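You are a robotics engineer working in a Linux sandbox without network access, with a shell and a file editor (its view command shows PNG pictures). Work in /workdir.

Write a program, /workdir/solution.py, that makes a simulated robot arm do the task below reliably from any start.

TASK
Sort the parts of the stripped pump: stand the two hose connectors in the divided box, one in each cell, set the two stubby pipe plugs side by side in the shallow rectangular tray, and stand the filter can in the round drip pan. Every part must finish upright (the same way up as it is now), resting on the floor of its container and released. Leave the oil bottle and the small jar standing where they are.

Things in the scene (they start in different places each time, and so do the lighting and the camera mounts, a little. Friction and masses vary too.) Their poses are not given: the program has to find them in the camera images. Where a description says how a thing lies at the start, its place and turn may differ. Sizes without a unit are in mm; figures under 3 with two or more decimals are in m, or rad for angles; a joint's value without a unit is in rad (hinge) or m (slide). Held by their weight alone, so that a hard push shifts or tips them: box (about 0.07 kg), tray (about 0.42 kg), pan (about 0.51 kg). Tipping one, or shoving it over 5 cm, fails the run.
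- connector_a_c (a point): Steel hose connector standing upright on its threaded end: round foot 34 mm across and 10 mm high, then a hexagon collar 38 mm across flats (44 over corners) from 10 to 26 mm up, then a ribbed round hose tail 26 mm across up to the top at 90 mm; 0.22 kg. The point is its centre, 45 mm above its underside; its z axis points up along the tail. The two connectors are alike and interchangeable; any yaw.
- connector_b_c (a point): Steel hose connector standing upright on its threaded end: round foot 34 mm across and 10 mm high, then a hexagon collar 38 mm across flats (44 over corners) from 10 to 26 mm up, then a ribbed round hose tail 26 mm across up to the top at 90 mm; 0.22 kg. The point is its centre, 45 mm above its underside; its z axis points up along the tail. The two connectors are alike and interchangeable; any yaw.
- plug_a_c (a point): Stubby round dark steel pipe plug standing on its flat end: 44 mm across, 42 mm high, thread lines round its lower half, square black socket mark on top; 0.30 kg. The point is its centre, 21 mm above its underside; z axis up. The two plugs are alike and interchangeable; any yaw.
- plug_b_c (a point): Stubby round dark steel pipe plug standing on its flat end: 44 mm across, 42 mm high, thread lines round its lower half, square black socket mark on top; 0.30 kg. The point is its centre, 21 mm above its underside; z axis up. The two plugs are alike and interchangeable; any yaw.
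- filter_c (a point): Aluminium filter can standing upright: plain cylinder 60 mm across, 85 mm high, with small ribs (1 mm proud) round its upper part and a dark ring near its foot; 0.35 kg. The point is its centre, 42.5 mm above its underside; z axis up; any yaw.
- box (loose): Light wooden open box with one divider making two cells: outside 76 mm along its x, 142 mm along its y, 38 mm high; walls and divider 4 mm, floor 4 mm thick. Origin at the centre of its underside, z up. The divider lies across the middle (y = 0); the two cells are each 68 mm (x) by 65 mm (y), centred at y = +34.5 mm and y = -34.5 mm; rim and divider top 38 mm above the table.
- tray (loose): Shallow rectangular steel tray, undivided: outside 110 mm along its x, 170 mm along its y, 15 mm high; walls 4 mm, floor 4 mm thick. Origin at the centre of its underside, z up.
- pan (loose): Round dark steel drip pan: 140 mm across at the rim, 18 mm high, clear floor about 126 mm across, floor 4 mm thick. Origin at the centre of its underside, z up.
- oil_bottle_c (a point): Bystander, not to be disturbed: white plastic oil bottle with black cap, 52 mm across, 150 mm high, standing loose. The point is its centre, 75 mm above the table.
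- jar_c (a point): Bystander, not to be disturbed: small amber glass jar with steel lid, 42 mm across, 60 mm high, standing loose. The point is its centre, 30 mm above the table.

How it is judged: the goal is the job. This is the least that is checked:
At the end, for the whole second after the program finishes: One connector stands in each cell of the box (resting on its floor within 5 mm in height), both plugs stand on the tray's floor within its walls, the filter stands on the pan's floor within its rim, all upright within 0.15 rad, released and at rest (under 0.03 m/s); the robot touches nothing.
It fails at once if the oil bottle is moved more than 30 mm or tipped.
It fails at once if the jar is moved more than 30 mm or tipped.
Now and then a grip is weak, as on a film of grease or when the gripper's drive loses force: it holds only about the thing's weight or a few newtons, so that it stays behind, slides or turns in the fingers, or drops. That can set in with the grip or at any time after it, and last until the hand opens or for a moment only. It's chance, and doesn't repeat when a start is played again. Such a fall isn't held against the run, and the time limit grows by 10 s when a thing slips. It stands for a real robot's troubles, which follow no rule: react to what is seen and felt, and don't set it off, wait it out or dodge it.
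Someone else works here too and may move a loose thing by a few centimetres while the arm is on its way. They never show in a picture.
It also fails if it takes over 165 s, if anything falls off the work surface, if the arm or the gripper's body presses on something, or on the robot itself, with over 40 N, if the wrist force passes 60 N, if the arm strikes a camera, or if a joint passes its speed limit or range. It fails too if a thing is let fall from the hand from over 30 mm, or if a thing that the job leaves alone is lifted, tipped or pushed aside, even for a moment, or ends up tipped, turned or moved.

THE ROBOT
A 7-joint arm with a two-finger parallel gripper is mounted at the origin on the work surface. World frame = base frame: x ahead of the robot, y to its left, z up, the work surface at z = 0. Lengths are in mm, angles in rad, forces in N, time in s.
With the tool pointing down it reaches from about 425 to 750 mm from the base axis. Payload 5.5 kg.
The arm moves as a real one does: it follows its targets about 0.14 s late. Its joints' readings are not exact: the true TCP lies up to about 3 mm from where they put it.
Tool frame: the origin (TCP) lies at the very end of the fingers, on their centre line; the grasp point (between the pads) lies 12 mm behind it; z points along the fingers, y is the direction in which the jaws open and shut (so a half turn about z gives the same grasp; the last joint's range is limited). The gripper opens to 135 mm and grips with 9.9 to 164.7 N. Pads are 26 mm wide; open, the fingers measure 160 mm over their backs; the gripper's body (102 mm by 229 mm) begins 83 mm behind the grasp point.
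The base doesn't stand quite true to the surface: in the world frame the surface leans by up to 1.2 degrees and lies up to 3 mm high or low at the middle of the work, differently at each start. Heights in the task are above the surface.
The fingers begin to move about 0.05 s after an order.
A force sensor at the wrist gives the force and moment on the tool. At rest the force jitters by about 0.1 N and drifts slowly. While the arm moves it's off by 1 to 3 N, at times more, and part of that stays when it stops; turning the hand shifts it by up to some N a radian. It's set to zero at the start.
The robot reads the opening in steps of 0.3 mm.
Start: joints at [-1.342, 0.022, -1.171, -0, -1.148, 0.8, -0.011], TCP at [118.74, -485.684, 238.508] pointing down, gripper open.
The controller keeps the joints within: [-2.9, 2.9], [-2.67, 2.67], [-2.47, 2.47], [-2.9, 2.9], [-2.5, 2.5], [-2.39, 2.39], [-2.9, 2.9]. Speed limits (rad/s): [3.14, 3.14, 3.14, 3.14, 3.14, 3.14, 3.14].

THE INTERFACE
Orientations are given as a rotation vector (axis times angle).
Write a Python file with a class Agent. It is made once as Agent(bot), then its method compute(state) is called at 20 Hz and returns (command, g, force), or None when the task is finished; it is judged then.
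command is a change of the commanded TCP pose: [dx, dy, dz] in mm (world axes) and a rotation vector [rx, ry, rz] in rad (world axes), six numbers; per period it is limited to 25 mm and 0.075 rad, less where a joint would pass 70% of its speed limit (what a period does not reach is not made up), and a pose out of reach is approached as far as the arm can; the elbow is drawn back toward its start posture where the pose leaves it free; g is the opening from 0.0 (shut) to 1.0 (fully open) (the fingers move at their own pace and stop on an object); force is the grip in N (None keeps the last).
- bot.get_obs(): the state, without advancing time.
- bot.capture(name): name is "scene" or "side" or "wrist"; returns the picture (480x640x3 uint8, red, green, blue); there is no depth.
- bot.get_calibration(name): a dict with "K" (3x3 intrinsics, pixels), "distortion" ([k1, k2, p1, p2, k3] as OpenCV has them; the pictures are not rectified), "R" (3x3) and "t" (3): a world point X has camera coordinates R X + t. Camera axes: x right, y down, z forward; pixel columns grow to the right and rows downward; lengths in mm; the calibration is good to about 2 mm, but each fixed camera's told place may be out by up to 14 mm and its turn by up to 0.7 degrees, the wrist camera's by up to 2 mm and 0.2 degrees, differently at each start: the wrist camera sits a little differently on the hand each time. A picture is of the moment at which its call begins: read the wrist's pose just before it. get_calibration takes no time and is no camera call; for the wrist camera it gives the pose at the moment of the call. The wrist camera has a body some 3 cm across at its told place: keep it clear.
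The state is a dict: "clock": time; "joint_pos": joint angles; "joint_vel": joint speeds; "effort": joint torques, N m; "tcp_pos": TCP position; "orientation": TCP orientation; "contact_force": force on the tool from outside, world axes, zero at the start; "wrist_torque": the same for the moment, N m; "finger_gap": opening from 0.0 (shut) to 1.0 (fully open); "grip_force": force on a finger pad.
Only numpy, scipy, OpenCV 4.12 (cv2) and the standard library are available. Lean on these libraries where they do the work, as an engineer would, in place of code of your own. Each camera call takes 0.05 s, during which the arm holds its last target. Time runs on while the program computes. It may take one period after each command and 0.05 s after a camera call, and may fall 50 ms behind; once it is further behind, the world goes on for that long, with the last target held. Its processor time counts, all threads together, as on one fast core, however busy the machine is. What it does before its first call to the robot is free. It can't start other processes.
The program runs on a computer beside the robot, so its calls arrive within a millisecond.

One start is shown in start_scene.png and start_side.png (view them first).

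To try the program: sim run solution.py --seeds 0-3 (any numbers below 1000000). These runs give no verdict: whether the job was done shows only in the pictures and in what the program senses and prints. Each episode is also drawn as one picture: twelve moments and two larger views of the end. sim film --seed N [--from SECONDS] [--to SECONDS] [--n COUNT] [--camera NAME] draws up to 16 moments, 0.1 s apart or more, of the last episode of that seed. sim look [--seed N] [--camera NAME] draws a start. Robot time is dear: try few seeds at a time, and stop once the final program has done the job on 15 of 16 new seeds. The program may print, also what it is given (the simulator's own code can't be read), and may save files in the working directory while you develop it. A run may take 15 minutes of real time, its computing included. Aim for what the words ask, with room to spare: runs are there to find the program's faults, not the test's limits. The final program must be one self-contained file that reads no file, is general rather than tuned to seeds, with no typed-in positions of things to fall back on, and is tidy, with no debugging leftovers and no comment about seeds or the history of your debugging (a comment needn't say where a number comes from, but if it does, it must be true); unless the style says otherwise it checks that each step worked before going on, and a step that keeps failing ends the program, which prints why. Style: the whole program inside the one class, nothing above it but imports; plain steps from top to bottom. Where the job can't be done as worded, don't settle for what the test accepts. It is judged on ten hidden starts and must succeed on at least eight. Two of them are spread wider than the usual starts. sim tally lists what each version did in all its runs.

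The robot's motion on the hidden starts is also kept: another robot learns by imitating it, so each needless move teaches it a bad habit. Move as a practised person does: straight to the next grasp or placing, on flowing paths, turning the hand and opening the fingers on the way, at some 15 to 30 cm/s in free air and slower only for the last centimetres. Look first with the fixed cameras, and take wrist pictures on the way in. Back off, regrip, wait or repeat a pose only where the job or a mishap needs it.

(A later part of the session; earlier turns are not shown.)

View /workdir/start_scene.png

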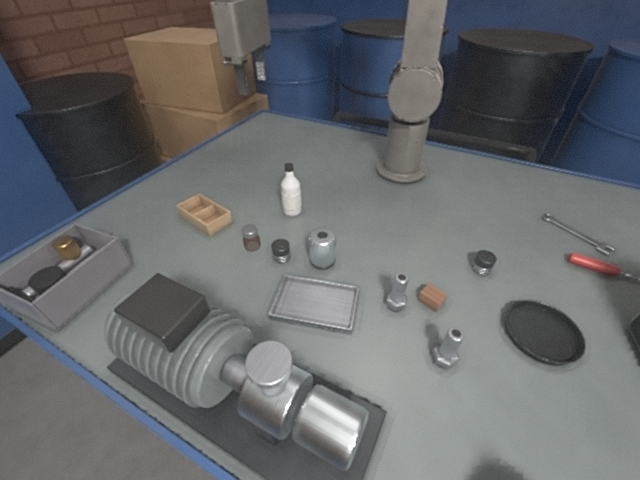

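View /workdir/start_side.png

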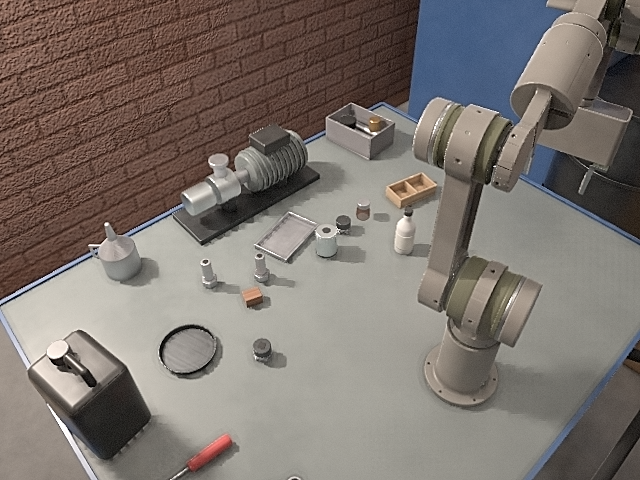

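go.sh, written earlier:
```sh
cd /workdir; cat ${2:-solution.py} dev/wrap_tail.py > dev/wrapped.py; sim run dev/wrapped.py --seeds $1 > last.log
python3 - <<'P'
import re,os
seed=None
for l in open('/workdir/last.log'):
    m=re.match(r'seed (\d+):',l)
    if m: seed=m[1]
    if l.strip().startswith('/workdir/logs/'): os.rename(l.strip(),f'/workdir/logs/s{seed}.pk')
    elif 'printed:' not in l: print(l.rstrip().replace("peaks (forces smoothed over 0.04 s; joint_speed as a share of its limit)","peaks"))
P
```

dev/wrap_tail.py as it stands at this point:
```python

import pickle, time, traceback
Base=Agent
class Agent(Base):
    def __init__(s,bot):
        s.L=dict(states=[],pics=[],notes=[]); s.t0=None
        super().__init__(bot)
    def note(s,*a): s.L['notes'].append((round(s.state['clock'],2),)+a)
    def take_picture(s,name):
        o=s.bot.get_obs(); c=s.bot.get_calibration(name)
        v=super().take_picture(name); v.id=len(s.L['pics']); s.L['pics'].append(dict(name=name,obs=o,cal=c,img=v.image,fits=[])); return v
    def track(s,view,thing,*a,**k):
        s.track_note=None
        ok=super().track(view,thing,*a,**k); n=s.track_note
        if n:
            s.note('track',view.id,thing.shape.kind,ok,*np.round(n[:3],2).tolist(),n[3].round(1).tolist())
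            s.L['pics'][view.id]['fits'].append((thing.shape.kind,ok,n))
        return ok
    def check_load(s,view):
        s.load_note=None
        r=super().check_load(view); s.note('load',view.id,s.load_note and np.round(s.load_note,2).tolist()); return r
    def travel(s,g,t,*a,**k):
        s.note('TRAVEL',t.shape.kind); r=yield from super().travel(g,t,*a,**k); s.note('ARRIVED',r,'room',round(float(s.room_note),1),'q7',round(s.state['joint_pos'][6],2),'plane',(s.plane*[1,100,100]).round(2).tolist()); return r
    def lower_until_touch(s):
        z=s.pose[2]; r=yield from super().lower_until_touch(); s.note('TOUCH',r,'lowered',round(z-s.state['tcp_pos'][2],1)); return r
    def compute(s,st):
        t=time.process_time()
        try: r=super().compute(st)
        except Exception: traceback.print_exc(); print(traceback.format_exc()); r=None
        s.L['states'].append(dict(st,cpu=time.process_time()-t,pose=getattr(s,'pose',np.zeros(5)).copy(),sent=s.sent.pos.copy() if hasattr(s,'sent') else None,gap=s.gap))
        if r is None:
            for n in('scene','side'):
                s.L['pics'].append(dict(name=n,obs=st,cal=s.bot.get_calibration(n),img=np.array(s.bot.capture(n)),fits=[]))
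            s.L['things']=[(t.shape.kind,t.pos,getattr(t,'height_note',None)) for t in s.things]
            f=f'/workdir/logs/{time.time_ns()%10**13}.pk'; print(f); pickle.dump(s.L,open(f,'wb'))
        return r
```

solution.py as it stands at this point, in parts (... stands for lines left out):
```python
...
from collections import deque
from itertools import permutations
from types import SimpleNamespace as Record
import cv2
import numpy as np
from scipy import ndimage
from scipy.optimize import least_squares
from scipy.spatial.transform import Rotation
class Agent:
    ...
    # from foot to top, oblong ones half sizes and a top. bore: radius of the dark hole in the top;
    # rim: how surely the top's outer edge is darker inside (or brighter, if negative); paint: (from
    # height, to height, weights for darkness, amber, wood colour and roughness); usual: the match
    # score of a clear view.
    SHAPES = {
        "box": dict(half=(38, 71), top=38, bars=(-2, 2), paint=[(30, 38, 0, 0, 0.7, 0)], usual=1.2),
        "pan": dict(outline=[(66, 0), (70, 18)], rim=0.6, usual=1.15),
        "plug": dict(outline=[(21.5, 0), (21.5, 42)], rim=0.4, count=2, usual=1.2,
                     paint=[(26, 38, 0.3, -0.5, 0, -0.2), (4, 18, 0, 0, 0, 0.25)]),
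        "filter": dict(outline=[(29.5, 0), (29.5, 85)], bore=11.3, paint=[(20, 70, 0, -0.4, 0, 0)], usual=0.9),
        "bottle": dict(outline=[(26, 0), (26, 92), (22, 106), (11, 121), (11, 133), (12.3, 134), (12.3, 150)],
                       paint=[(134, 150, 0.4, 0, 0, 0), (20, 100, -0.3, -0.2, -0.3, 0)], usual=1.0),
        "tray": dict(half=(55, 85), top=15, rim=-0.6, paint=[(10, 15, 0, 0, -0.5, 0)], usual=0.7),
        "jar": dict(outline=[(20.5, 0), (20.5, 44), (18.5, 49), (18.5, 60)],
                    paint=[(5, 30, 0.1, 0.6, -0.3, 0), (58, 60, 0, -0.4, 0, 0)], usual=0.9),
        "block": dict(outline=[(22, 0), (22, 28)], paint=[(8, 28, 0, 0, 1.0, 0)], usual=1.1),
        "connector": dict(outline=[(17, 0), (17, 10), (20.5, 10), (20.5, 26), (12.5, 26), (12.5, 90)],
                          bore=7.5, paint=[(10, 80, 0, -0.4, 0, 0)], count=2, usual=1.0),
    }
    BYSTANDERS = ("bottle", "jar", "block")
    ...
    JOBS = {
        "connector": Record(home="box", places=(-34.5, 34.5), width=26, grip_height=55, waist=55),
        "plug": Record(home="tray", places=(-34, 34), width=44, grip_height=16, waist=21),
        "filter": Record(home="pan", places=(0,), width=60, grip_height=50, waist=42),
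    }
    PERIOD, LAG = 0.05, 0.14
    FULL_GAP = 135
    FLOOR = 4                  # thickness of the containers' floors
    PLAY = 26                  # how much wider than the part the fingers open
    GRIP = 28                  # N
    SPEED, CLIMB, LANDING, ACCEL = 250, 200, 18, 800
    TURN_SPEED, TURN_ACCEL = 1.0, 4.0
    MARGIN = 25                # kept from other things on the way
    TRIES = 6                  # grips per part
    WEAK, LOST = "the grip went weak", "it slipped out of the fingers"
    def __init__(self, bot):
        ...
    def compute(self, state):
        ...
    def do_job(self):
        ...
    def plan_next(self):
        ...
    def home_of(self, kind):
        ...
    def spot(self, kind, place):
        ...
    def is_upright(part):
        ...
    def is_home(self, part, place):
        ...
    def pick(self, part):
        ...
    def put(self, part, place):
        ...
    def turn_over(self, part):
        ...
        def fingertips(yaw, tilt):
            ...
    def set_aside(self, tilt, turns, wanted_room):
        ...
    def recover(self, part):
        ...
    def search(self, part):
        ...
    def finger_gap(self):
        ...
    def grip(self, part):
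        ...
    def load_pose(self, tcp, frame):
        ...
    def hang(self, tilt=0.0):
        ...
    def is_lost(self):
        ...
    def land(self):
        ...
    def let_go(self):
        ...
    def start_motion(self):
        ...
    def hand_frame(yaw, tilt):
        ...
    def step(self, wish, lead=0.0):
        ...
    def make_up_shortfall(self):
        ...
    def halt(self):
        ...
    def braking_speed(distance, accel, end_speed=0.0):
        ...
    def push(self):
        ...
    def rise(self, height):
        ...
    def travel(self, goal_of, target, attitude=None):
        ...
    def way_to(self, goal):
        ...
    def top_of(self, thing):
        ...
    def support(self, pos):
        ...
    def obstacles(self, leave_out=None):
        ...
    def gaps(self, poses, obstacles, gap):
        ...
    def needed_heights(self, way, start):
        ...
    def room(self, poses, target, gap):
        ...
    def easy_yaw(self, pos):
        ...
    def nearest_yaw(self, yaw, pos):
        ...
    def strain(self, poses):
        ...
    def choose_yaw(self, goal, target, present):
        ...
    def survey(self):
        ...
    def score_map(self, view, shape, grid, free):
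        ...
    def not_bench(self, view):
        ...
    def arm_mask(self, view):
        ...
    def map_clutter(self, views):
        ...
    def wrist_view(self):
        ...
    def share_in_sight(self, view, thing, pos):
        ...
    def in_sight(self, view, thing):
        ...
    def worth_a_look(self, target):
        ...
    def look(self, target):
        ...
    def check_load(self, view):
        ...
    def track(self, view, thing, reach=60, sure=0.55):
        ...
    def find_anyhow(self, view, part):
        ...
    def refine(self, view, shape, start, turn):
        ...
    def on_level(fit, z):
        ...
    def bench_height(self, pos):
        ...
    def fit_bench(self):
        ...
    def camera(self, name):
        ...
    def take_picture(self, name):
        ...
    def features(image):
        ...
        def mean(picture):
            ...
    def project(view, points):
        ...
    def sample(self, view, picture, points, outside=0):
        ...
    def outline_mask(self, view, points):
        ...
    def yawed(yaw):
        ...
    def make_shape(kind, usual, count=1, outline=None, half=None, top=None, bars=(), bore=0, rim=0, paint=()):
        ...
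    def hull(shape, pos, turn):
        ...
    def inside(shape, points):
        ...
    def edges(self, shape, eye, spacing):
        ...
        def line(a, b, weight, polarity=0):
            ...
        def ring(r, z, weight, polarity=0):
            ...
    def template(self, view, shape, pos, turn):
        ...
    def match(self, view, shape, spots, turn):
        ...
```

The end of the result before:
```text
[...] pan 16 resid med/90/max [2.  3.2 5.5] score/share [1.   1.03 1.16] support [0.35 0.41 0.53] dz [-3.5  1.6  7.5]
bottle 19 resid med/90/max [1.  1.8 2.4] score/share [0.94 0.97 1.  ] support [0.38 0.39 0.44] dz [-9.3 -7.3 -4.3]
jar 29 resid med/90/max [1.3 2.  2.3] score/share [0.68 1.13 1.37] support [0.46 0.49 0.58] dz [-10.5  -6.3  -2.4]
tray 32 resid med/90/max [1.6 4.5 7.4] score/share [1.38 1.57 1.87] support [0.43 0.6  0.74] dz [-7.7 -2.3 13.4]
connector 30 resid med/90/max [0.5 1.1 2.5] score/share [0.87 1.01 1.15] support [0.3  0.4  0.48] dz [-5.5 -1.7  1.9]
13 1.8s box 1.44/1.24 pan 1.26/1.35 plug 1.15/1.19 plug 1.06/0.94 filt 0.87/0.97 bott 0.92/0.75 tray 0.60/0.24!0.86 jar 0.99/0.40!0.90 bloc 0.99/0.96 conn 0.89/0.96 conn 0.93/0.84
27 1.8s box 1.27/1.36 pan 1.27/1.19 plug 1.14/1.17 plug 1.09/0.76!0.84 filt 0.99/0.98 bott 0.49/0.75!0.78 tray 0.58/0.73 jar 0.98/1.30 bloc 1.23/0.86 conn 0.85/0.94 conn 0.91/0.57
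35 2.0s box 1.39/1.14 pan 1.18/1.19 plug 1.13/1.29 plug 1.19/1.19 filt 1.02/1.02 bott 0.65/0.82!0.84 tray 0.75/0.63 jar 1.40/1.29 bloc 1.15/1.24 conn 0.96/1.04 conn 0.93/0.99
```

```bash
cd /workdir; sed -i 's/count=2, usual=1.2,/count=2, usual=1.05,/' solution.py
python3 - <<'E'
s=open('dev/wrap_tail.py').read()
s=s.replace("    def lower_until_touch(s):\n        z=s.pose[2]; r=yield from super().lower_until_touch()","    def land(s):\n        z=s.pose[2]; r=yield from super().land()")
s=s.replace("s.note('TRAVEL',t.shape.kind)","s.note('TRAVEL',t and t.shape.kind,g().round(),np.round(a,2).tolist())").replace("s.room_note","getattr(s,'room_note',0)")
s=s.replace("    def compute(s,st):","""    def find_anyhow(s,view,part):
        r=super().find_anyhow(view,part); F=sorted(s.find_note,key=lambda f:-f.support-f.score)
        for f in F[:5]: s.note('FIND',view.id,r,part.shape.kind,round(f.score,2),round(f.support,2),f.pos.round(),f.turn[:,2].round(2))
        if F: s.L['pics'][view.id]['fits'].append((part.shape.kind,r,(0,0,0,F[0].pos,F[0].turn)))
        return r
    def compute(s,st):""")
s=s.replace("        s.L['states'].append","""        if DROP and r is not None:
            s.dropped=getattr(s,'dropped',[])
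            if s.held and s.held.wary and s.held.part.shape.kind in DROP and s.held.part.shape.kind not in s.dropped and np.linalg.norm(s.state['tcp_pos'][:2]-s.held.part.pos[:2])>DROP[s.held.part.shape.kind]:
                s.dropped.append(s.held.part.shape.kind); s.open_for=3; s.open_to=s.held.width+6; s.note('DROP')
            if getattr(s,'open_for',0)>0: s.open_for-=1; r=(r[0],s.open_to/135,r[2])
        s.L['states'].append""")
open('dev/wrap_tail.py','w').write(s)
s=open('dev/go.sh').read()
s=s.replace("cat ${2:-solution.py} dev/wrap_tail.py > dev/wrapped.py","(cat solution.py; echo \"DROP=dict($2)\"; cat dev/wrap_tail.py) > dev/wrapped.py")
open('dev/go.sh','w').write(s)
E
bash dev/go.sh 5-6 "connector=90"; python3 dev/show.py N 5;python3 dev/show.py N 6
```

```text
seed 5: stopped at 1.99 s: the program stopped with an error, or used up its computing time (1.99 s, 1.89 s of it while the program computed)
  peaks: {'wrist_N': 0.04, 'joint_speed': 0.0}
    Traceback (most recent call last):
      File "/workdir/dev/wrapped.py", line 1041, in compute
        s.L['states'].append(dict(st,cpu=time.process_time()-t,pose=getattr(s,'pose',np.zeros(5)).copy(),sent=s.sent.pos.copy() if hasattr(s,'sent') else None,gap=s.gap))
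                                                                                                              ^^^^^^^^^^
    AttributeError: 'collections.deque' object has no attribute 'pos'. Did you mean: 'pop'?
seed 6: stopped at 2.01 s: the program stopped with an error, or used up its computing time (2.01 s, 1.91 s of it while the program computed)
  peaks: {'wrist_N': 0.04, 'joint_speed': 0.0}
    Traceback (most recent call last):
      File "/workdir/dev/wrapped.py", line 1041, in compute
        s.L['states'].append(dict(st,cpu=time.process_time()-t,pose=getattr(s,'pose',np.zeros(5)).copy(),sent=s.sent.pos.copy() if hasattr(s,'sent') else None,gap=s.gap))
                                                                                                              ^^^^^^^^^^
    AttributeError: 'collections.deque' object has no attribute 'pos'. Did you mean: 'pop'?
2 run
Traceback (most recent call last):
  File "/workdir/dev/show.py", line 4, in <module>
    L=pickle.load(open(f'/workdir/logs/s{sys.argv[2]}.pk','rb')); mode=sys.argv[1]
                  ~~~~^^^^^^^^^^^^^^^^^^^^^^^^^^^^^^^^^^^^^^^^^
FileNotFoundError: [Errno 2] No such file or directory: '/workdir/logs/s5.pk'
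Traceback (most recent call last):
  File "/workdir/dev/show.py", line 4, in <module>
    L=pickle.load(open(f'/workdir/logs/s{sys.argv[2]}.pk','rb')); mode=sys.argv[1]
                  ~~~~^^^^^^^^^^^^^^^^^^^^^^^^^^^^^^^^^^^^^^^^^
FileNotFoundError: [Errno 2] No such file or directory: '/workdir/logs/s6.pk'
```

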